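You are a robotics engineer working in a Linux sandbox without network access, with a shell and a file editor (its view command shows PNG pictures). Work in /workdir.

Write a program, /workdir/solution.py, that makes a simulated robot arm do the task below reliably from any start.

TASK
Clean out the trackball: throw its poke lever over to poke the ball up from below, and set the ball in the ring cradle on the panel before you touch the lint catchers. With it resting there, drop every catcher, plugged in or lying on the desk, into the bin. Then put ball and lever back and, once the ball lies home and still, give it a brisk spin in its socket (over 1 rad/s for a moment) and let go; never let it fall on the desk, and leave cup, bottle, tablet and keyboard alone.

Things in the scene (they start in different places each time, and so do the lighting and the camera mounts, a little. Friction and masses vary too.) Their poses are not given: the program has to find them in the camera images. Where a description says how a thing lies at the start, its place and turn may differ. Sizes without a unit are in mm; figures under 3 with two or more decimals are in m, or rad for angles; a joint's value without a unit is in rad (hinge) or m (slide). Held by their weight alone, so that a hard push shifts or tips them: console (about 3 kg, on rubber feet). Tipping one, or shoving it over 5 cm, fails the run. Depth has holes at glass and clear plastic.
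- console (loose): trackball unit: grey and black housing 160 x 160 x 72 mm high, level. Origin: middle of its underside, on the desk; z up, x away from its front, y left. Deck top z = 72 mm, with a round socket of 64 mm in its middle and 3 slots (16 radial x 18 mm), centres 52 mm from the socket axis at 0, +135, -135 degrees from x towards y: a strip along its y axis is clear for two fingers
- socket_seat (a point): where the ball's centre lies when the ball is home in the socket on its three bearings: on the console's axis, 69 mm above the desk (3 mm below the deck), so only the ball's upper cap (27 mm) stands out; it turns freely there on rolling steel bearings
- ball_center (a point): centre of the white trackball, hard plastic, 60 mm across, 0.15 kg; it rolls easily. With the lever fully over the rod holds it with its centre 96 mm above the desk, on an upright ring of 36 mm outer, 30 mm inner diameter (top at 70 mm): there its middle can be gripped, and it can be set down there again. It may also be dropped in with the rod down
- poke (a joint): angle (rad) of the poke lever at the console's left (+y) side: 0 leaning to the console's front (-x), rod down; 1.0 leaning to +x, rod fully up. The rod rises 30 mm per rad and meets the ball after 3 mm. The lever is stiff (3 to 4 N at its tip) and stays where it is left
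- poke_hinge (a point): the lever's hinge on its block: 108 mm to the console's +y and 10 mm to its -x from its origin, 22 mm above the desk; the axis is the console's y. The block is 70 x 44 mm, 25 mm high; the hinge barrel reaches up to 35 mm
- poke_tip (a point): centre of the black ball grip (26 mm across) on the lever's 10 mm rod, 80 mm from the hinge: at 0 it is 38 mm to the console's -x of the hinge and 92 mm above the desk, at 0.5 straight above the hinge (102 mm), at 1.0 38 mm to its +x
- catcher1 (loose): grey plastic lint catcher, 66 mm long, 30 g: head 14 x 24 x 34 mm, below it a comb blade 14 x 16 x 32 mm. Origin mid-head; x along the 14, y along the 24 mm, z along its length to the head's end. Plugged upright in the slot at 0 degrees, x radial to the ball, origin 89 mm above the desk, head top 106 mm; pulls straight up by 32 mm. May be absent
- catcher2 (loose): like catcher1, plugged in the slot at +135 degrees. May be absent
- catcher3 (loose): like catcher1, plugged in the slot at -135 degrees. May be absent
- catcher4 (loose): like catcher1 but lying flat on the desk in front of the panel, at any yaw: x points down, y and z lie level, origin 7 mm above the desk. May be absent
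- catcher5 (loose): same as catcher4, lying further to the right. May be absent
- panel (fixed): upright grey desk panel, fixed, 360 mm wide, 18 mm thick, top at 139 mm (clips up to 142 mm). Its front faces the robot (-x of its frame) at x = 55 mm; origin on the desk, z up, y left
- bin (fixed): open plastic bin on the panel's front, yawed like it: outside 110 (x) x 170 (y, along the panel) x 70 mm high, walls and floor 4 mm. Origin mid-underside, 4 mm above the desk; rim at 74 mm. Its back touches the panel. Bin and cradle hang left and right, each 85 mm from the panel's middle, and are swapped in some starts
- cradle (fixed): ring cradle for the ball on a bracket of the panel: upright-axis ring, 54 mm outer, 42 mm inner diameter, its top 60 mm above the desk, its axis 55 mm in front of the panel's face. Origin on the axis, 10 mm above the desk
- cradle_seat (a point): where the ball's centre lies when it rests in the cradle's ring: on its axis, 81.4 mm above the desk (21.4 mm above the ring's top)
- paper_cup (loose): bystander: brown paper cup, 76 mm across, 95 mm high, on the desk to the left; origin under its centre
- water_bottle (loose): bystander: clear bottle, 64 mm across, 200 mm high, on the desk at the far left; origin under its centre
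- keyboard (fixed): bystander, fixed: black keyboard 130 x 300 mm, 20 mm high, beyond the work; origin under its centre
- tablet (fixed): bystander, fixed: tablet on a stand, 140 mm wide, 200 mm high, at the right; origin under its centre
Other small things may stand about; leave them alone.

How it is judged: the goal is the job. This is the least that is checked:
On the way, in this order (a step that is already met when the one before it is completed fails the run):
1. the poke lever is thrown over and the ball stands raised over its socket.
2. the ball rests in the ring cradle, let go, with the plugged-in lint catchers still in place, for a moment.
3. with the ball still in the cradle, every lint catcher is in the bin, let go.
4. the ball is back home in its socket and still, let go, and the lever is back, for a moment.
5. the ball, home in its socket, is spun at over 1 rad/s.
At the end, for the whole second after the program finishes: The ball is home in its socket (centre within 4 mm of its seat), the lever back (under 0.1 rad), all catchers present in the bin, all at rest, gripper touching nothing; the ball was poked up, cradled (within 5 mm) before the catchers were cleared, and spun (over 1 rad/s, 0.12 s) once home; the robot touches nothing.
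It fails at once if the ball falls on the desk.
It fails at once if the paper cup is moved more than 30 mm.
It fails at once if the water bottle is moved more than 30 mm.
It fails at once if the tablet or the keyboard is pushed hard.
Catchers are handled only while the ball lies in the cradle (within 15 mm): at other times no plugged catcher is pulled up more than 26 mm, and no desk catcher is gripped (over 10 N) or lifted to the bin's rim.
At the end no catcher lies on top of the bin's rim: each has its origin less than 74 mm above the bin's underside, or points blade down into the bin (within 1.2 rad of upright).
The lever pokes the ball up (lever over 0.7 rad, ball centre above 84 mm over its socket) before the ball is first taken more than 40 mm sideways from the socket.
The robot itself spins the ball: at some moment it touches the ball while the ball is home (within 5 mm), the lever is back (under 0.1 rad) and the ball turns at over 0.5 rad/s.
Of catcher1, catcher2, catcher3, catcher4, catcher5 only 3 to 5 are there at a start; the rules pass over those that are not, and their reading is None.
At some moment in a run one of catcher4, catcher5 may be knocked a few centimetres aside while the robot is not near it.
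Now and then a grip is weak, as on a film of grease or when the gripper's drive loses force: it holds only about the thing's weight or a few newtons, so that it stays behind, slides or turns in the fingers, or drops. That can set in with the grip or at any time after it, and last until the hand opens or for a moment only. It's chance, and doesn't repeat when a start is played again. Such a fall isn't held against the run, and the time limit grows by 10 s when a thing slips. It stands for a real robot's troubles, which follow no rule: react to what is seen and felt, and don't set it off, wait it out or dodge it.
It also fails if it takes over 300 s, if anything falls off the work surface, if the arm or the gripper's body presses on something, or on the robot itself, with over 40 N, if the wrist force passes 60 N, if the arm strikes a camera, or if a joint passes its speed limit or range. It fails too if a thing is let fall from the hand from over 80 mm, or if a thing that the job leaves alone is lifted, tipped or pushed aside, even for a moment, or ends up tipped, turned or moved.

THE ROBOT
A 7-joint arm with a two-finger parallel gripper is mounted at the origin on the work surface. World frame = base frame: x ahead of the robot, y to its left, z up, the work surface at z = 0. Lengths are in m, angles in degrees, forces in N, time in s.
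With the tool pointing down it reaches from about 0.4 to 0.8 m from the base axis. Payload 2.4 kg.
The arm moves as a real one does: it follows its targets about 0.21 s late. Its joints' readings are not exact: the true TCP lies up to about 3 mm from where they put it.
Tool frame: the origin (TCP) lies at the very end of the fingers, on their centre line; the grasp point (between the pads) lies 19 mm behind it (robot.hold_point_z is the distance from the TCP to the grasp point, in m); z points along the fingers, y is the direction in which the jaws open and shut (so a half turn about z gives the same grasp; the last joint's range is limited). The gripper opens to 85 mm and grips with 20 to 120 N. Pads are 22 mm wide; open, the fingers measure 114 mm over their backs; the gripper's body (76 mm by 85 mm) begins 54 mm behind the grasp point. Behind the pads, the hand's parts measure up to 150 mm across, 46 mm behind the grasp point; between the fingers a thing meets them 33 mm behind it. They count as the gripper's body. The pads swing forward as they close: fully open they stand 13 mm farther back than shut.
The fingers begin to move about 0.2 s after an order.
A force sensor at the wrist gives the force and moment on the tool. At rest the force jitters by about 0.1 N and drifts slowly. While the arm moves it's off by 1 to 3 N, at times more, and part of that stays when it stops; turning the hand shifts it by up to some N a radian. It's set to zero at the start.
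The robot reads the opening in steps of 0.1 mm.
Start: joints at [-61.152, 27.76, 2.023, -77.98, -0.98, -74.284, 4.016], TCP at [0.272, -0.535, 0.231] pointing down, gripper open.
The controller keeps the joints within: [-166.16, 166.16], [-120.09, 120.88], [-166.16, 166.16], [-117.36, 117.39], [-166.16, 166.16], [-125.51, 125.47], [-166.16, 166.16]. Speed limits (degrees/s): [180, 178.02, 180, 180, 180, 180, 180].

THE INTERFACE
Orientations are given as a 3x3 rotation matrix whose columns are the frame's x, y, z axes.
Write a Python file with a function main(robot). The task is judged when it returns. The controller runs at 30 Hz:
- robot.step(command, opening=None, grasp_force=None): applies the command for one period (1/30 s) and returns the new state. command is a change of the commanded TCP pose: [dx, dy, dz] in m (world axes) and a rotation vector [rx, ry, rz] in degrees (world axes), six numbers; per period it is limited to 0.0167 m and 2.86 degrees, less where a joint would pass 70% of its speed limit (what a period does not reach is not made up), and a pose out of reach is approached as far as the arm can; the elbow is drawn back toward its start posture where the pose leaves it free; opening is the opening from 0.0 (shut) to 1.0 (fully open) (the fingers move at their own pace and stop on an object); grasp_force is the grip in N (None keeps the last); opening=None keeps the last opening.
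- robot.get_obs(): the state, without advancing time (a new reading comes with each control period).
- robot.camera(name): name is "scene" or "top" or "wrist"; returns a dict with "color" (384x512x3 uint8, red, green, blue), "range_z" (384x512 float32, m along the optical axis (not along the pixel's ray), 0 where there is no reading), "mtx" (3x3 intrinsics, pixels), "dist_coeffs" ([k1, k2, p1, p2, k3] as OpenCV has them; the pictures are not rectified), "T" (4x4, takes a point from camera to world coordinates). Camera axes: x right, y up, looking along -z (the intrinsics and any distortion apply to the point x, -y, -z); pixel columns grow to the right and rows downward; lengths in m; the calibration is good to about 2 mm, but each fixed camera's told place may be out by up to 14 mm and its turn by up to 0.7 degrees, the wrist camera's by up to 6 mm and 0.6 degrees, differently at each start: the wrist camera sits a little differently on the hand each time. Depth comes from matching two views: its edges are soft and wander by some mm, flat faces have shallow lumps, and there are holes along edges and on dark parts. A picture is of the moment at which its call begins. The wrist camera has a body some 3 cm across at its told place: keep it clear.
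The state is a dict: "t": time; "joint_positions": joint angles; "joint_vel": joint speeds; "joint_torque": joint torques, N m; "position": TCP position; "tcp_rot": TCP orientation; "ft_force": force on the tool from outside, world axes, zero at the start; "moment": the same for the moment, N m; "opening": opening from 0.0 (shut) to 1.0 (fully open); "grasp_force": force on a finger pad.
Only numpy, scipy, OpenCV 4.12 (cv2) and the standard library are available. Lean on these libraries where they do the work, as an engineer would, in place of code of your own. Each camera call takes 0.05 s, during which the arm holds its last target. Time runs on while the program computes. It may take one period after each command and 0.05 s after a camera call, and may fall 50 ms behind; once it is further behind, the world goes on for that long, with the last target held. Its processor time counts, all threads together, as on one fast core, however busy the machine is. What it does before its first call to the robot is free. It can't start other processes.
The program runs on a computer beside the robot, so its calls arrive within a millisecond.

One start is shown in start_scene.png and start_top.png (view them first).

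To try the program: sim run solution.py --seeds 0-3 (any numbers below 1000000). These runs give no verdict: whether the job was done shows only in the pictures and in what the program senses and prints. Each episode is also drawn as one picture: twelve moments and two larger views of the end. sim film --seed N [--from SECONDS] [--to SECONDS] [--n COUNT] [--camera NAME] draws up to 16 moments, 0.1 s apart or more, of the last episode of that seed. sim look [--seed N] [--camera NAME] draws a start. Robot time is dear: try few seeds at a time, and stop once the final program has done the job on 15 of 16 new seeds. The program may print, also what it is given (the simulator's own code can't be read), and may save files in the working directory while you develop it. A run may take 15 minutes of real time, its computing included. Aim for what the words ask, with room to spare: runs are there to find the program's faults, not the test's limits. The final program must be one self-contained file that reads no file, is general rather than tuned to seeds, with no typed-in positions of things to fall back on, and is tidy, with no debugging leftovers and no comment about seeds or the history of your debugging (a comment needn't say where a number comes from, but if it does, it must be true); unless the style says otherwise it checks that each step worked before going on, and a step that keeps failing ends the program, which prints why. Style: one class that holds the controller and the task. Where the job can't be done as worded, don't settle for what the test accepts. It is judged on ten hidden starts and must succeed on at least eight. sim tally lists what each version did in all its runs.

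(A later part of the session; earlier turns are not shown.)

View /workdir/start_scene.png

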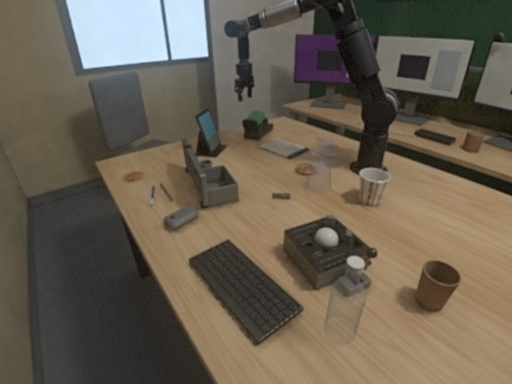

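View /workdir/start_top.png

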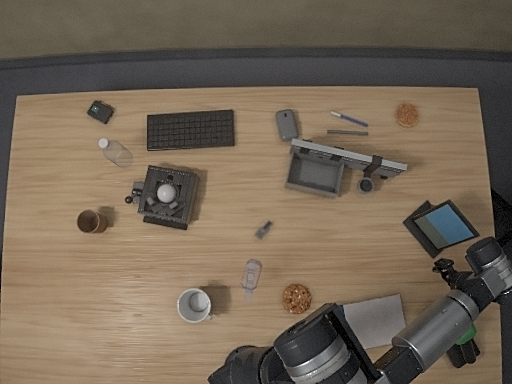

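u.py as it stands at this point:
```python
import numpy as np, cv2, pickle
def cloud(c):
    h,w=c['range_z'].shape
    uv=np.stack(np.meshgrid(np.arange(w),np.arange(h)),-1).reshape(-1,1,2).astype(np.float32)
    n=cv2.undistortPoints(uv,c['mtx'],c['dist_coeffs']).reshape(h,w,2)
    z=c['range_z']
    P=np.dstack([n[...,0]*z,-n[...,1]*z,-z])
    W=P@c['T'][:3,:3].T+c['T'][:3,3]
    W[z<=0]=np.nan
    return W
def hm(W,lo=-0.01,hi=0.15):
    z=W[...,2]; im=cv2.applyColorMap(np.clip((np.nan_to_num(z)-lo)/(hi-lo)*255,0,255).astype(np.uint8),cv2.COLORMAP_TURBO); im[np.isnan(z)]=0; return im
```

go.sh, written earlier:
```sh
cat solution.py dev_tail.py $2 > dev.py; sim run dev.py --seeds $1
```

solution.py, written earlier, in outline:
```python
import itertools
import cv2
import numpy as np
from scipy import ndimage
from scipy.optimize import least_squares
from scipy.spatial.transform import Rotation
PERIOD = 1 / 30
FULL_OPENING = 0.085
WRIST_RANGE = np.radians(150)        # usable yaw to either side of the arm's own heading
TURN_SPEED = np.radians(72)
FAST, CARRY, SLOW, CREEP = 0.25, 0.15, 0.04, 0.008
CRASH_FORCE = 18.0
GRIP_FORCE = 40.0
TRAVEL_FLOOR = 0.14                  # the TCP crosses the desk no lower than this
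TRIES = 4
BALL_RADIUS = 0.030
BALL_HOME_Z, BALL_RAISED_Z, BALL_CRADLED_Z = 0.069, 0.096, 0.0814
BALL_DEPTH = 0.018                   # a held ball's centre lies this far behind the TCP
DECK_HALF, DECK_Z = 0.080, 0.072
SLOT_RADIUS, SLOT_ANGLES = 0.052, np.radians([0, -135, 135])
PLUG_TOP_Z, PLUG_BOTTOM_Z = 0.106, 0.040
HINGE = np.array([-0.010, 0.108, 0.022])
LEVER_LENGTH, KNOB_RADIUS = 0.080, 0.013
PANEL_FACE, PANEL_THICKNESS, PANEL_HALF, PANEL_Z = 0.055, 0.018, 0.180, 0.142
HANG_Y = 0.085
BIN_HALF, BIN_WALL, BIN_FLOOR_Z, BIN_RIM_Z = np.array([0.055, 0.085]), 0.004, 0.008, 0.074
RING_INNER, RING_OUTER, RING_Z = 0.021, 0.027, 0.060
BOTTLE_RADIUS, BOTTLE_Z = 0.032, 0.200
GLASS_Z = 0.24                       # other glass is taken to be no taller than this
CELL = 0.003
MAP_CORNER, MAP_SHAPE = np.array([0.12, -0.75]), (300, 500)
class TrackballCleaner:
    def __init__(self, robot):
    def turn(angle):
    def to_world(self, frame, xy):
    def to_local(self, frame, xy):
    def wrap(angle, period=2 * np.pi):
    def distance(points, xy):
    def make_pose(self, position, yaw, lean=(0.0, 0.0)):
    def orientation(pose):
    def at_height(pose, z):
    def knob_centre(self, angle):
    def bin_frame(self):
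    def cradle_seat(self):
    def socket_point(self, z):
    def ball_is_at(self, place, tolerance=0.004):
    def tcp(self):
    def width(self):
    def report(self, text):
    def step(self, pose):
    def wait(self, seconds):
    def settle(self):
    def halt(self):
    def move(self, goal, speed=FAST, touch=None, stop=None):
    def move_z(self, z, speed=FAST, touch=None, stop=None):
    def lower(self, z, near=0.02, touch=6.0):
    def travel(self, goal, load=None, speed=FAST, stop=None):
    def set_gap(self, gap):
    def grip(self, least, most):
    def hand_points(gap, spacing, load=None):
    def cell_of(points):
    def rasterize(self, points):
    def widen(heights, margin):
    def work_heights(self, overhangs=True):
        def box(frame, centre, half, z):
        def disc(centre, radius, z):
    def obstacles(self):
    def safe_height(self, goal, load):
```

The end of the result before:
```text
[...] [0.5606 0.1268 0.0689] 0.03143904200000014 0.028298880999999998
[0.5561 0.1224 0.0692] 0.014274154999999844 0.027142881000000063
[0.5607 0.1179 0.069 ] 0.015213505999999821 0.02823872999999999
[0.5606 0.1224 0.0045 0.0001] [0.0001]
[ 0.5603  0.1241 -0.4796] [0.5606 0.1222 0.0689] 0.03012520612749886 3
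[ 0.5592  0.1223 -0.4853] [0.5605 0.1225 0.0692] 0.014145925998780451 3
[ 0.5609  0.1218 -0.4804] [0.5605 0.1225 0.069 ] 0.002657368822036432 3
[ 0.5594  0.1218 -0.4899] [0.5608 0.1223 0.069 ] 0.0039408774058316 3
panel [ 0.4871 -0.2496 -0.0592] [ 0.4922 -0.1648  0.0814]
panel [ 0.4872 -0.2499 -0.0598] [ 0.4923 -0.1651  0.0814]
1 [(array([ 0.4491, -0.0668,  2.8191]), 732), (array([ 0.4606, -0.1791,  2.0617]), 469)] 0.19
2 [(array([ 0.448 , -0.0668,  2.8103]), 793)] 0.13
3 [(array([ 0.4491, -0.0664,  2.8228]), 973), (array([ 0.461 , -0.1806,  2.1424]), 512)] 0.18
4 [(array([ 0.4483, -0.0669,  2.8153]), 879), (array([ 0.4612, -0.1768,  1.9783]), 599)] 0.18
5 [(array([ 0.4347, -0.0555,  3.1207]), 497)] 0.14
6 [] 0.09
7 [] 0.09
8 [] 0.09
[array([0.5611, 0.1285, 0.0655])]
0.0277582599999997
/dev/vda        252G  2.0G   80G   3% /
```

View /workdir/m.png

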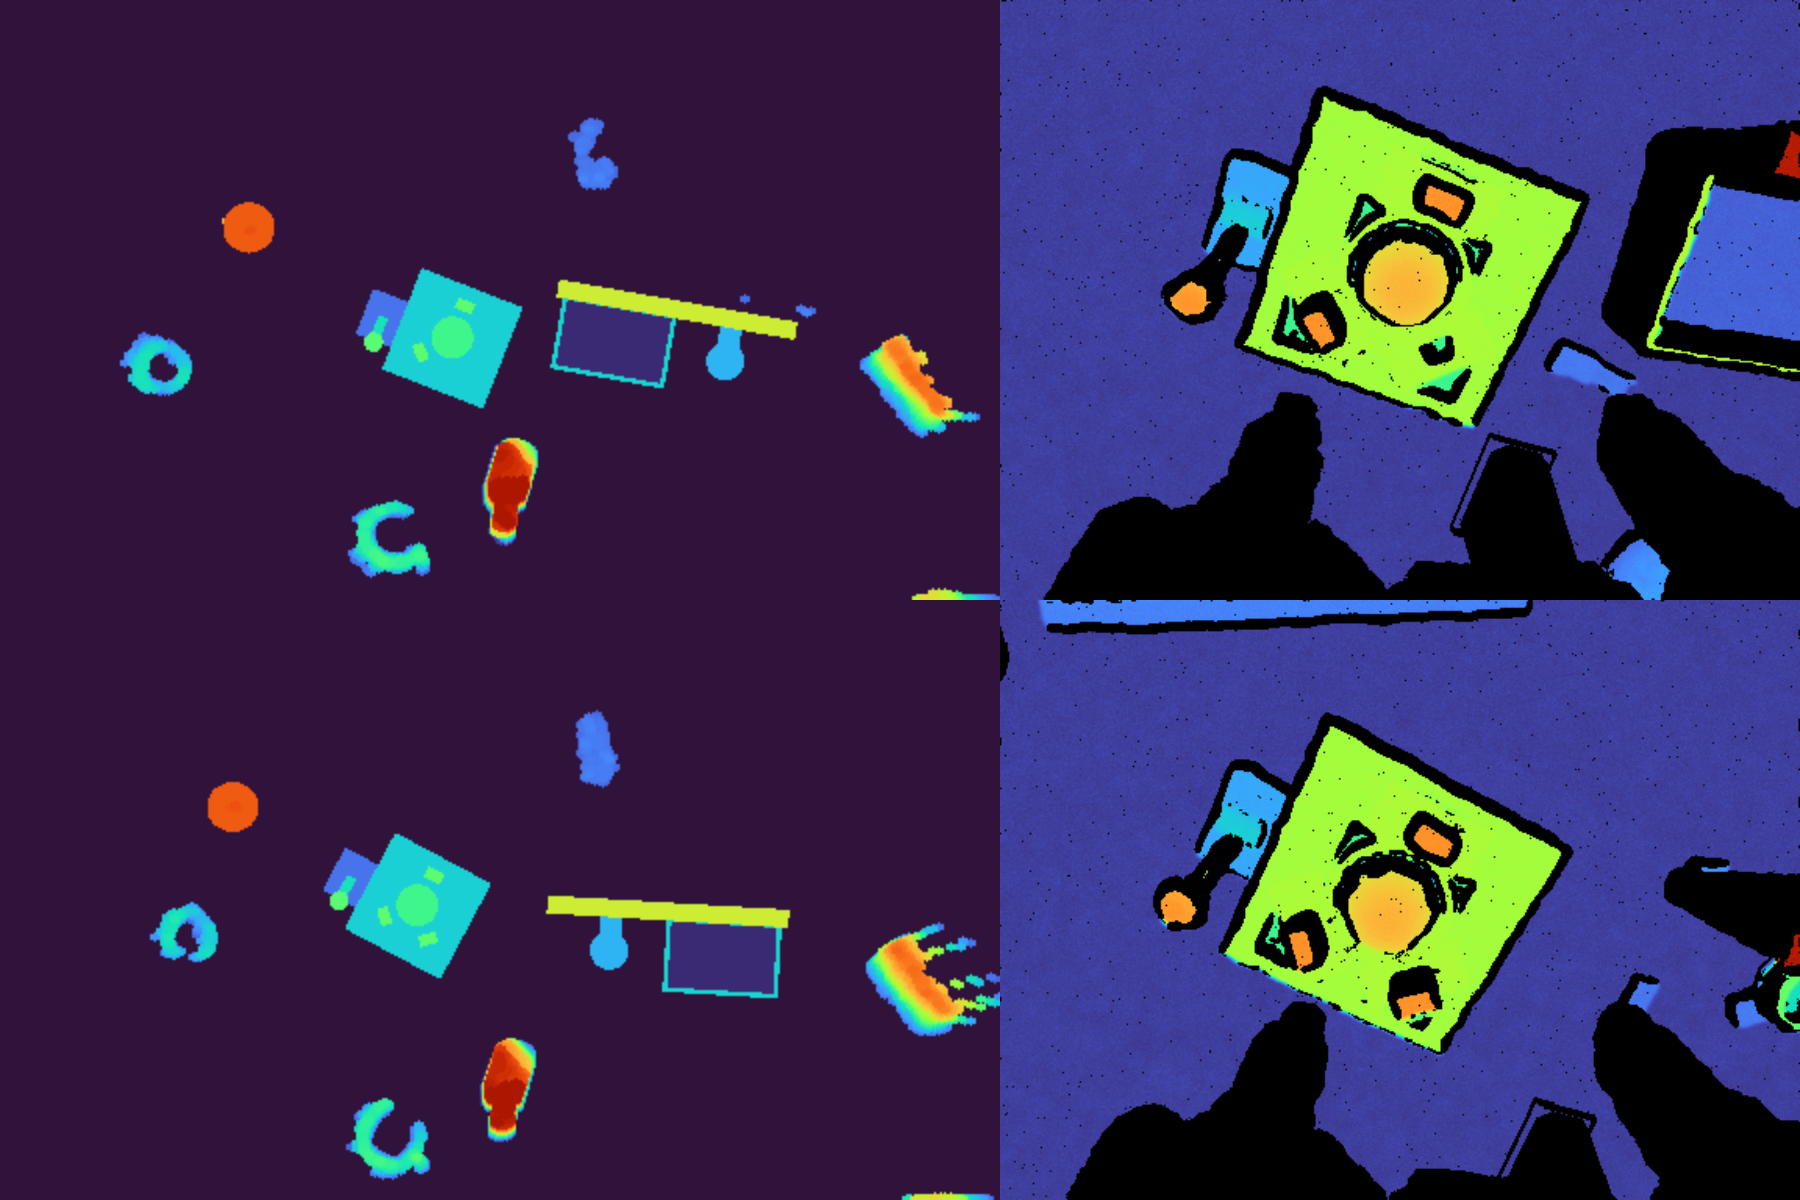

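```bash
cd /workdir; time sh go.sh 4
```

```text
seed 4: ran (140.52 s, 7.17 s of it while the program computed)
  peaks (forces smoothed over 0.04 s; joint_speed as a share of its limit): {'wrist_N': 10.02, 'joint_speed': 0.62}
  printed:
    [  19.3 s] console [ 0.488  0.228 -0.329], panel [ 0.587 -0.183 -0.214], 2 plugged in
    [  19.3 s]    plan ([0.478, 0.346, 0.082, -1.9, 0.0, -0.0], 0.036)
    [  30.7 s]    plan ([0.484, 0.344, 0.085, -1.896, 0.0, -0.0], 0.036)
    [  43.6 s] lever at 0.99, ball at 96 mm
    [  43.6 s]    plan ([0.488, 0.229, 0.078, -0.323, 0.0, 0.0], 0.078)
    [  60.0 s] the ball rests in the cradle
    [ 139.1 s] stopped: a catcher can't be brought into the bin
    d/r29373.pkl height_error -0.0004 mount [-0.0018  0.0004] top [-0.0002 -0.0056]
seed 4 drawn, picture: /workdir/pics/film_5_4.png
1 run

real	2m8.446s
user	0m0.016s
sys	0m0.010s
```

```bash
cd /workdir; cat > rp.py <<'E'
from solution import *
import pickle,sys
from u import hm
np.set_printoptions(precision=4,suppress=True,linewidth=170)
class Fake:
    def __init__(s,o): s.o=o
    def get_obs(s): return s.o
    def camera(s,n): return s.c
def load(f):
    d=pickle.load(open(f'd/r{f}.pkl','rb')); t=TrackballCleaner(Fake(d['pics'][0][1])); t.scenery=d['scenery']; return d,t
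def use(d,t,i):
    n,o,c,st=d['pics'][i]; t.state=o; t.robot.c=c; t.__dict__.update(st); return t.snap()
def sheet(d,idx,cols=4):
    ims=[]
    for i in idx:
        im=d['pics'][i][2]['color'][...,::-1].copy(); cv2.putText(im,f"{i} t={d['pics'][i][1]['t']:.1f}",(5,20),0,.7,(0,255,0),2); ims.append(im)
    while len(ims)%cols: ims.append(ims[0]*0)
    cv2.imwrite('m.png',np.vstack([np.hstack(ims[i:i+cols]) for i in range(0,len(ims),cols)]))
def trace(d,a,b,k=1):
    L=d['log']; L=L[(L[:,0]>=a)&(L[:,0]<=b)][::k]
    for r in L: print('%6.2f  p %7.1f %7.1f %6.1f  err %5.1f %5.1f %5.1f  F %5.1f %5.1f %5.1f  w %4.1f g %4.1f'%(r[0],r[1]*1e3,r[2]*1e3,(r[3]-r[16])*1e3,*((r[9:12]-r[1:4]+[0,0,r[16]])*1e3),*r[4:7],r[7]*85,r[8]))
E
python3 -c "
from rp import *
d,t=load(29373); print(len(d['pics'])); sheet(d,range(5,21))
for i in range(12,21):
    v=use(d,t,i); print(i,t.pose,[(c[0],len(c[1])) for c in t.see_catchers(v)])
trace(d,13,17,3); print(); trace(d,21,29,5);print(); trace(d,33,41,5)
"
```

View /workdir/m.png

```text
37
12 [ 0.506  -0.2268  0.21   -0.2142  0.      0.    ] [(array([ 0.4407, -0.1502,  6.1649]), 697), (array([ 0.3685, -0.219 ,  4.398 ]), 682)]
13 [ 0.4236 -0.2294  0.27   -0.2142  0.      0.    ] [(array([ 0.4408, -0.1499,  6.174 ]), 626), (array([ 0.3682, -0.219 ,  4.4029]), 569)]
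14 [ 0.4661 -0.0339  0.27   -0.2142  0.      0.    ] [(array([ 0.4414, -0.1502,  6.1992]), 681), (array([ 0.1844, -0.3199,  0.7639]), 504), (array([ 0.3696, -0.2188,  4.4043]), 588)]
15 [ 0.4645  0.2683  0.18   -0.3231  0.      0.    ] []
16 [ 0.1014 -0.3018  0.16   -0.2142  0.      0.    ] []
17 [ 0.4236 -0.2294  0.27   -0.2142  0.      0.    ] [(array([ 0.1981, -0.4651,  3.8931]), 668), (array([ 0.1951, -0.4896,  0.2472]), 377), (array([ 0.3678, -0.2185,  4.3859]), 495), (array([ 0.4403, -0.1496,  6.1655]), 493)]
18 [ 0.4661 -0.0339  0.27   -0.2142  0.      0.    ] [(array([ 0.4412, -0.1499,  6.1829]), 546), (array([ 0.1851, -0.3288,  3.9423]), 436), (array([ 0.3692, -0.2194,  4.396 ]), 494)]
19 [ 0.4645  0.2683  0.18   -0.3234  0.      0.    ] []
20 [ 0.102  -0.3107  0.16   -0.2142  0.      0.    ] []
 13.02  p   469.1   172.5  141.2  err  -0.4  -0.9  -1.2  F   1.9  -0.9   0.2  w  0.0 g  0.0
 13.12  p   469.1   171.4  140.9  err  -0.4   0.2  -0.9  F   1.9  -1.2   0.0  w  0.0 g  0.0
 13.22  p   468.9   171.7  140.6  err  -0.1  -0.1  -0.6  F   1.9  -0.9  -0.0  w  0.0 g  0.0
 13.32  p   468.8   171.8  140.5  err  -0.0  -0.1  -0.5  F   1.8  -0.9   0.3  w  0.0 g  0.0
 13.42  p   468.8   171.6  140.4  err  -0.1   0.0  -0.4  F   1.9  -0.9   0.2  w  0.0 g  0.0
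 13.52  p   468.8   171.5  140.4  err  -0.1   0.2  -0.4  F   1.9  -1.0   0.2  w  0.0 g  0.0
 13.62  p   468.8   171.4  140.4  err  -0.1   0.2  -0.4  F   1.8  -1.0   0.1  w  0.0 g  0.0
 13.72  p   468.9   171.3  140.4  err  -0.1   0.3  -0.4  F   1.8  -1.0   0.2  w  0.0 g  0.0
 13.82  p   468.9   171.3  140.3  err  -0.1   0.3  -1.1  F   1.9  -1.0   0.1  w  0.0 g  0.0
 13.92  p   469.1   171.4  139.9  err  -0.3   0.2  -5.5  F   1.9  -1.0   0.2  w  0.0 g  0.0
 14.02  p   469.5   171.6  137.3  err  -0.8   0.1 -13.7  F   1.6  -1.0   1.1  w  0.0 g  0.0
 14.12  p   469.6   171.4  129.5  err  -0.9   0.2 -19.5  F   2.4  -0.7   0.3  w  0.0 g  0.0
 14.22  p   469.4   171.0  118.0  err  -0.7   0.6 -21.6  F   1.9  -1.2   0.2  w  0.0 g  0.0
 14.32  p   469.0   171.1  105.2  err  -0.2   0.6 -19.5  F   1.7  -1.1  -0.3  w  0.0 g  0.0
 14.42  p   468.6   171.0   93.9  err   0.1   0.6 -13.1  F   2.2  -1.3   0.0  w  0.0 g  0.0
 14.52  p   468.5   171.0   86.5  err   0.3   0.7  -6.5  F   1.9  -1.5   0.1  w  0.0 g  0.0
 14.62  p   468.7   171.1   83.0  err   0.1   0.5  -3.0  F   1.9  -1.2   0.3  w  0.0 g  0.0
 14.72  p   469.0   171.3   81.8  err  -0.2   0.4  -1.8  F   1.9  -1.1   0.0  w  0.0 g  0.0
 14.82  p   469.1   171.4   81.3  err  -0.3   0.3  -1.3  F   1.9  -1.3   0.1  w  0.0 g  0.0
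 14.92  p   469.0   171.5   80.9  err  -0.3   0.2  -0.9  F   2.0  -1.2   0.1  w  0.0 g  0.0
 15.02  p   468.9   171.5   80.7  err  -0.2   0.1  -0.7  F   1.8  -1.3   0.1  w  0.0 g  0.0
 15.12  p   468.9   171.6   80.5  err  -0.1   0.1  -1.1  F   1.8  -1.2   0.2  w  0.0 g  0.0
 15.22  p   468.8   171.6   80.0  err  -0.1   0.0  -1.5  F   1.9  -1.2   0.1  w  0.0 g  0.0
 15.32  p   468.8   171.5   79.3  err  -0.1   0.1  -1.6  F   2.1  -1.2   0.0  w  0.0 g  0.0
 15.42  p   468.8   171.4   78.6  err  -0.1   0.2  -1.6  F   1.9  -1.3   0.4  w  0.0 g  0.0
 15.52  p   468.8   171.4   77.8  err  -0.1   0.3  -1.6  F   1.8  -1.3   0.1  w  0.0 g  0.0
 15.62  p   468.8   171.3   77.0  err  -0.1   0.3  -1.7  F   1.8  -1.2   0.1  w  0.0 g  0.0
 15.72  p   468.8   171.3   76.3  err  -0.1   0.3  -1.7  F   1.8  -1.3   0.3  w  0.0 g  0.0
 15.82  p   468.8   171.3   75.5  err  -0.1   0.3  -1.7  F   1.7  -1.1   0.2  w  0.0 g  0.0
 15.92  p   468.9   171.3   74.7  err  -0.1   0.3  -1.7  F   1.9  -1.3   0.1  w  0.0 g  0.0
 16.02  p   468.9   171.3   73.9  err  -0.1   0.3  -1.7  F   1.7  -1.3   0.1  w  0.0 g  0.0
 16.12  p   468.9   171.3   73.1  err  -0.1   0.3  -1.7  F   2.0  -1.2   0.2  w  0.0 g  0.0
 16.22  p   468.9   171.3   72.3  err  -0.1   0.3  -1.7  F   1.7  -1.2   0.1  w  0.0 g  0.0
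 16.32  p   468.9   171.3   71.6  err  -0.2   0.3  -1.8  F   1.5  -1.4   2.5  w -0.0 g  1.2
 16.42  p   469.0   171.3   71.7  err  -0.1   0.0   0.4  F   0.9  -1.2   4.2  w -0.0 g  2.0
 16.52  p   469.0   171.2   71.7  err  -0.1   0.1   3.2  F   0.9  -0.9   4.0  w -0.0 g  2.0
 16.62  p   467.8   170.2   73.1  err   1.1   1.1  13.1  F   2.1  -1.6  -0.8  w  8.3 g  0.0
 16.72  p   467.0   170.2   80.5  err   1.9   1.1  25.5  F   1.9  -1.4  -1.4  w 23.3 g  0.0
 16.82  p   468.2   170.9   95.5  err   0.8   0.4  30.3  F   1.7  -1.0   0.4  w 38.1 g  0.0
 16.92  p   469.1   171.4  112.8  err  -0.2  -0.1  24.4  F   2.3  -1.3   0.5  w 52.9 g  0.0

 21.02  p   509.5   177.7  159.8  err  -7.7  42.5  -5.5  F  -0.6   0.0   0.3  w 36.0 g  0.0
 21.18  p   501.9   218.2  155.3  err  -7.9  42.6  -5.5  F  -0.7   1.4  -0.4  w 36.0 g  0.0
 21.35  p   494.8   259.0  150.7  err  -8.5  42.5  -5.6  F   0.0   1.6   0.1  w 36.0 g  0.0
 21.52  p   487.1   298.9  146.1  err  -7.5  37.2  -5.0  F  -1.0   2.2   0.3  w 36.0 g  0.0
 21.68  p   481.0   329.3  142.3  err  -3.2  16.7  -2.3  F  -0.8   3.0   0.0  w 36.0 g  0.0
 21.85  p   478.5   340.6  141.0  err  -0.7   5.4  -1.0  F  -1.0   2.5  -0.1  w 36.0 g  0.0
 22.02  p   477.6   344.6  140.8  err   0.1   1.5  -0.8  F  -0.2   2.7   0.2  w 36.0 g  0.0
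 22.18  p   477.6   345.7  140.1  err   0.1   0.4  -0.1  F  -0.3   2.3   0.0  w 36.0 g  0.0
 22.35  p   478.2   346.0  140.2  err  -0.5   0.0  -0.2  F  -0.2   2.3   0.0  w 36.0 g  0.0
 22.52  p   477.9   345.7  140.3  err  -0.1   0.4  -1.1  F  -0.3   2.2   0.1  w 36.0 g  0.0
 22.68  p   478.2   345.9  138.3  err  -0.4   0.1 -10.7  F  -0.3   1.9   0.4  w 36.0 g  0.0
 22.85  p   478.2   346.0  127.5  err  -0.4   0.1 -14.2  F  -0.8   2.0   0.2  w 36.0 g  0.0
 23.02  p   477.5   345.5  116.0  err   0.2   0.6  -4.5  F  -0.5   2.6  -0.1  w 36.0 g  0.0
 23.18  p   477.9   345.7  113.0  err  -0.1   0.4  -1.5  F  -0.5   2.3   0.1  w 36.0 g  0.0
 23.35  p   477.8   345.7  111.8  err  -0.1   0.4  -0.3  F  -0.4   2.3   0.3  w 36.0 g  0.0
 23.52  p   477.7   345.6  111.1  err   0.0   0.5   0.4  F  -0.4   2.2   0.2  w 36.0 g  0.0
 23.68  p   477.9   345.7  111.2  err  -0.1   0.4  -2.0  F  -0.5   2.2   0.5  w 36.0 g  0.0
 23.85  p   478.0   345.8  109.7  err  -0.2   0.2  -3.9  F  -0.3   2.1   0.3  w 36.0 g  0.0
 24.02  p   478.1   345.9  107.2  err  -0.4   0.2  -4.7  F  -0.3   2.4   0.2  w 36.0 g  0.0
 24.18  p   477.9   345.8  103.2  err  -0.2   0.3  -4.1  F  -0.1   2.4   0.1  w 36.0 g  0.0
 24.35  p   477.9   345.7   99.6  err  -0.1   0.3  -3.8  F  -0.3   2.1  -0.0  w 36.0 g  0.0
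 24.52  p   477.9   345.7   96.2  err  -0.1   0.3  -3.7  F  -0.5   2.4  -0.1  w 36.0 g  0.0
 24.68  p   477.9   345.7   92.9  err  -0.1   0.3  -3.7  F  -0.3   2.5   0.0  w 36.0 g  0.0
 24.85  p   477.9   345.7   89.6  err  -0.1   0.3  -3.7  F  -0.3   2.2   0.4  w 36.0 g  0.0
 25.02  p   477.9   345.7   86.2  err  -0.1   0.4  -3.7  F  -0.5   1.8   0.2  w 36.0 g  0.0
 25.18  p   477.8   345.7   83.3  err  -0.1   0.4  -1.8  F  -0.3   2.4   0.0  w 36.0 g  0.0
 25.35  p   477.9   345.7   82.2  err  -0.1   0.4  -0.7  F  -0.4   2.3   0.1  w 36.0 g  0.0
 25.52  p   477.8   345.7   81.8  err  -0.1   0.4  -0.3  F  -0.5   2.1   0.0  w 36.0 g  0.0
 25.68  p   478.0   345.5   81.5  err   2.6  -0.4   0.9  F  -0.5   2.3   0.1  w 36.0 g  0.0
 25.85  p   480.9   344.1   82.7  err   5.6  -1.0   1.7  F  -0.5   1.9  -0.1  w 36.0 g  0.0
 26.02  p   485.2   343.0   84.6  err   7.1  -1.9   1.6  F  -6.4   2.9   4.4  w 36.0 g  2.8
 26.18  p   489.7   341.9   86.6  err  -2.8   0.6  -1.1  F  -6.2   3.1   6.6  w 36.0 g  3.2
 26.35  p   489.4   341.8   85.7  err  -2.5   0.7  -0.3  F  -2.0   3.7   1.2  w 36.0 g  0.9
 26.52  p   488.4   340.9   85.4  err  -1.5   1.7   0.1  F  -0.7   2.1  -0.1  w 36.0 g  0.0
 26.68  p   487.7   341.6   85.7  err  -0.8   0.9  -0.2  F  -0.3   2.3   0.0  w 36.0 g  0.0
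 26.85  p   487.1   342.2   85.8  err  -0.2   0.3  -0.3  F  -0.5   2.4  -0.0  w 36.0 g  0.0
 27.02  p   486.6   342.8   85.8  err   0.3  -0.3  -0.3  F  -0.4   2.3  -0.1  w 36.0 g  0.0
 27.18  p   486.6   342.8   85.8  err  -0.4  -0.0  -0.4  F  -0.4   2.4   0.1  w 36.0 g  0.0
 27.35  p   485.4   342.4   85.8  err  -3.3   1.8  -0.3  F  -0.1   2.3   0.2  w 36.0 g  0.0
 27.52  p   483.5   342.8   85.9  err  -1.4   1.4  -0.4  F  -0.4   2.2   0.2  w 36.0 g  0.0
 27.68  p   482.7   343.4   85.9  err  -0.6   0.7  -0.4  F  -0.4   2.1   0.1  w 36.0 g  0.0
 27.85  p   482.4   343.7   85.8  err  -0.2   0.4  -0.1  F  -0.2   2.0   0.1  w 36.0 g  0.0
 28.02  p   482.0   344.0   87.0  err   0.2   0.1   7.7  F  -0.3   2.3  -0.2  w 36.0 g  0.0
 28.18  p   480.9   343.7   97.6  err   1.3   0.4  20.0  F  -1.0   2.7  -0.7  w 36.0 g  0.0
 28.35  p   482.1   344.5  118.6  err   0.1  -0.4  17.8  F  -0.5   1.5   0.2  w 36.0 g  0.0
 28.52  p   482.7   344.4  134.0  err  -0.5  -0.3   6.0  F  -0.6   2.1   0.1  w 36.0 g  0.0
 28.68  p   482.3   343.7  138.6  err  -0.4  -1.0   2.2  F  -0.5   1.9   0.1  w 36.0 g  0.0
 28.85  p   482.6   341.8  141.7  err  -2.5  -6.7   3.0  F  -0.2   2.5  -0.3  w 59.0 g  0.0

 33.00  p   483.4   343.4  140.2  err   0.4   0.4  -0.2  F  -0.6   2.0   0.1  w 36.0 g  0.0
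 33.17  p   484.0   344.1  140.1  err  -0.2  -0.3  -0.1  F  -0.4   2.3  -0.0  w 36.0 g  0.0
 33.33  p   484.2   343.8  140.4  err  -0.4   0.0  -0.4  F  -0.5   2.1   0.1  w 36.0 g  0.0
 33.50  p   484.1   343.6  140.4  err  -0.3   0.3  -0.6  F  -0.6   2.1  -0.0  w 36.0 g  0.0
 33.67  p   484.2   343.7  139.3  err  -0.4   0.2  -7.2  F  -0.4   2.2   0.4  w 36.0 g  0.0
 33.83  p   484.4   343.9  131.7  err  -0.6  -0.0 -13.9  F  -0.2   2.6   0.1  w 36.0 g  0.0
 34.00  p   483.6   343.3  120.1  err   0.2   0.5  -5.4  F  -0.5   2.0  -0.4  w 36.0 g  0.0
 34.17  p   483.9   343.4  116.3  err  -0.1   0.4  -1.6  F  -0.3   2.2  -0.1  w 36.0 g  0.0
 34.33  p   484.0   343.5  115.4  err  -0.2   0.3  -0.6  F  -0.5   2.1   0.1  w 36.0 g  0.0
 34.50  p   483.8   343.4  114.7  err  -0.0   0.4   0.1  F  -0.4   2.1   0.2  w 36.0 g  0.0
 34.67  p   483.8   343.4  114.3  err   0.0   0.5   0.4  F  -0.4   2.1   0.2  w 36.0 g  0.0
 34.83  p   483.9   343.5  114.4  err  -0.1   0.3  -2.0  F  -0.5   2.3   0.1  w 36.0 g  0.0
 35.00  p   484.1   343.6  113.2  err  -0.3   0.2  -4.1  F  -0.3   2.1   0.1  w 36.0 g  0.0
 35.17  p   484.1   343.7  110.3  err  -0.3   0.2  -4.6  F  -0.6   2.2   0.3  w 36.0 g  0.0
 35.33  p   484.0   343.5  106.4  err  -0.2   0.3  -4.0  F  -0.4   2.0  -0.2  w 36.0 g  0.0
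 35.50  p   483.9   343.5  102.9  err  -0.1   0.3  -3.8  F  -0.4   2.4   0.2  w 36.0 g  0.0
 35.67  p   483.9   343.5   99.5  err  -0.1   0.3  -3.7  F  -0.4   2.3  -0.0  w 36.0 g  0.0
 35.83  p   483.9   343.5   96.2  err  -0.1   0.3  -3.7  F  -0.4   2.3   0.2  w 36.0 g  0.0
 36.00  p   483.9   343.5   92.8  err  -0.1   0.3  -3.7  F  -0.2   2.0   0.2  w 36.0 g  0.0
 36.17  p   483.9   343.5   89.5  err  -0.1   0.3  -3.7  F  -0.2   2.1   0.0  w 36.0 g  0.0
 36.33  p   483.9   343.5   86.5  err  -0.1   0.4  -1.8  F  -0.4   2.4   0.0  w 36.0 g  0.0
 36.50  p   483.9   343.5   85.5  err  -0.1   0.4  -0.7  F  -0.3   2.1   0.1  w 36.0 g  0.0
 36.67  p   483.9   343.5   85.2  err  -0.1   0.4  -0.4  F  -0.4   2.2   0.1  w 36.0 g  0.0
 36.83  p   484.1   343.3   85.0  err   2.6  -0.5   0.5  F  -0.4   2.2   0.0  w 36.0 g  0.0
 37.00  p   487.0   341.9   85.4  err   5.6  -1.0   1.4  F  -0.5   2.1  -0.4  w 36.0 g  0.0
 37.17  p   491.2   340.8   86.9  err   7.2  -1.9   1.4  F  -6.4   2.7   3.8  w 36.0 g  2.8
 37.33  p   496.7   339.4   88.8  err   7.4  -2.4   0.8  F  -6.7   3.2   6.1  w 36.0 g  3.1
 37.50  p   502.0   338.0   89.9  err   4.7  -1.8  -0.0  F  -5.3   3.3   4.8  w 36.0 g  2.5
 37.67  p   506.6   336.5   90.5  err   6.1  -2.4  -0.2  F  -4.9   3.9   4.2  w 36.0 g  2.3
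 37.83  p   512.8   334.1   90.7  err   5.9  -2.1  -0.0  F  -4.3   4.0   3.9  w 36.0 g  2.0
 38.00  p   518.7   331.8   91.0  err   3.3  -0.8  -0.1  F  -3.7   3.8   3.3  w 36.0 g  1.8
 38.17  p   522.5   330.4   90.9  err   4.7  -1.2  -1.0  F  -3.9   3.5   3.0  w 36.0 g  1.6
 38.33  p   527.6   328.6   90.2  err   5.6  -1.4  -1.3  F  -3.4   2.9   2.8  w 36.0 g  1.5
 38.50  p   533.4   326.7   89.2  err   5.0  -1.2  -1.2  F  -3.4   3.4   2.7  w 36.0 g  1.4
 38.67  p   537.5   325.2   88.4  err   2.5  -0.3  -1.0  F  -3.1   3.0   2.7  w 36.0 g  1.3
 38.83  p   540.1   324.4   87.6  err   2.8  -0.5  -1.5  F  -3.4   2.9   2.4  w 36.0 g  1.3
 39.00  p   543.0   323.5   86.5  err   2.8  -0.6  -1.6  F  -3.2   2.9   2.5  w 36.0 g  1.3
 39.17  p   545.9   322.6   85.2  err   2.8  -0.7  -1.6  F  -2.7   3.1   2.5  w 36.0 g  1.2
 39.33  p   548.8   321.6   84.0  err   2.8  -0.7  -1.6  F  -2.8   2.9   2.3  w 36.0 g  1.2
 39.50  p   551.7   320.6   82.7  err   2.4  -0.5  -1.5  F  -2.7   2.8   2.4  w 36.0 g  1.2
 39.67  p   553.7   319.9   81.8  err   0.6   0.1  -0.6  F  -2.6   3.2   2.3  w 36.0 g  1.1
 39.83  p   554.2   319.8   81.6  err   0.1   0.3  -0.4  F  -2.6   3.2   2.2  w 36.0 g  1.1
 40.00  p   554.3   319.8   81.6  err  -1.8   0.9  -0.4  F  -2.7   2.8   2.1  w 36.0 g  1.1
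 40.17  p   553.3   319.4   80.9  err  -3.8   2.3   0.3  F  -0.3   2.2  -0.1  w 36.0 g  0.0
 40.33  p   551.0   319.8   81.1  err  -1.5   1.8   0.1  F  -0.4   2.1   0.2  w 36.0 g  0.0
 40.50  p   550.1   320.9   81.5  err  -0.6   0.8  -0.3  F  -0.3   1.9  -0.1  w 36.0 g  0.0
 40.67  p   549.8   321.2   81.5  err  -0.3   0.5  -0.3  F  -0.3   2.1   0.1  w 36.0 g  0.0
 40.83  p   549.7   321.6   81.8  err  -0.2   0.1   2.9  F  -0.4   2.0  -0.3  w 36.0 g  0.0
 41.00  p   548.1   321.1   87.1  err   1.4   0.6  16.2  F  -0.7   2.1  -0.8  w 36.0 g  0.0
```

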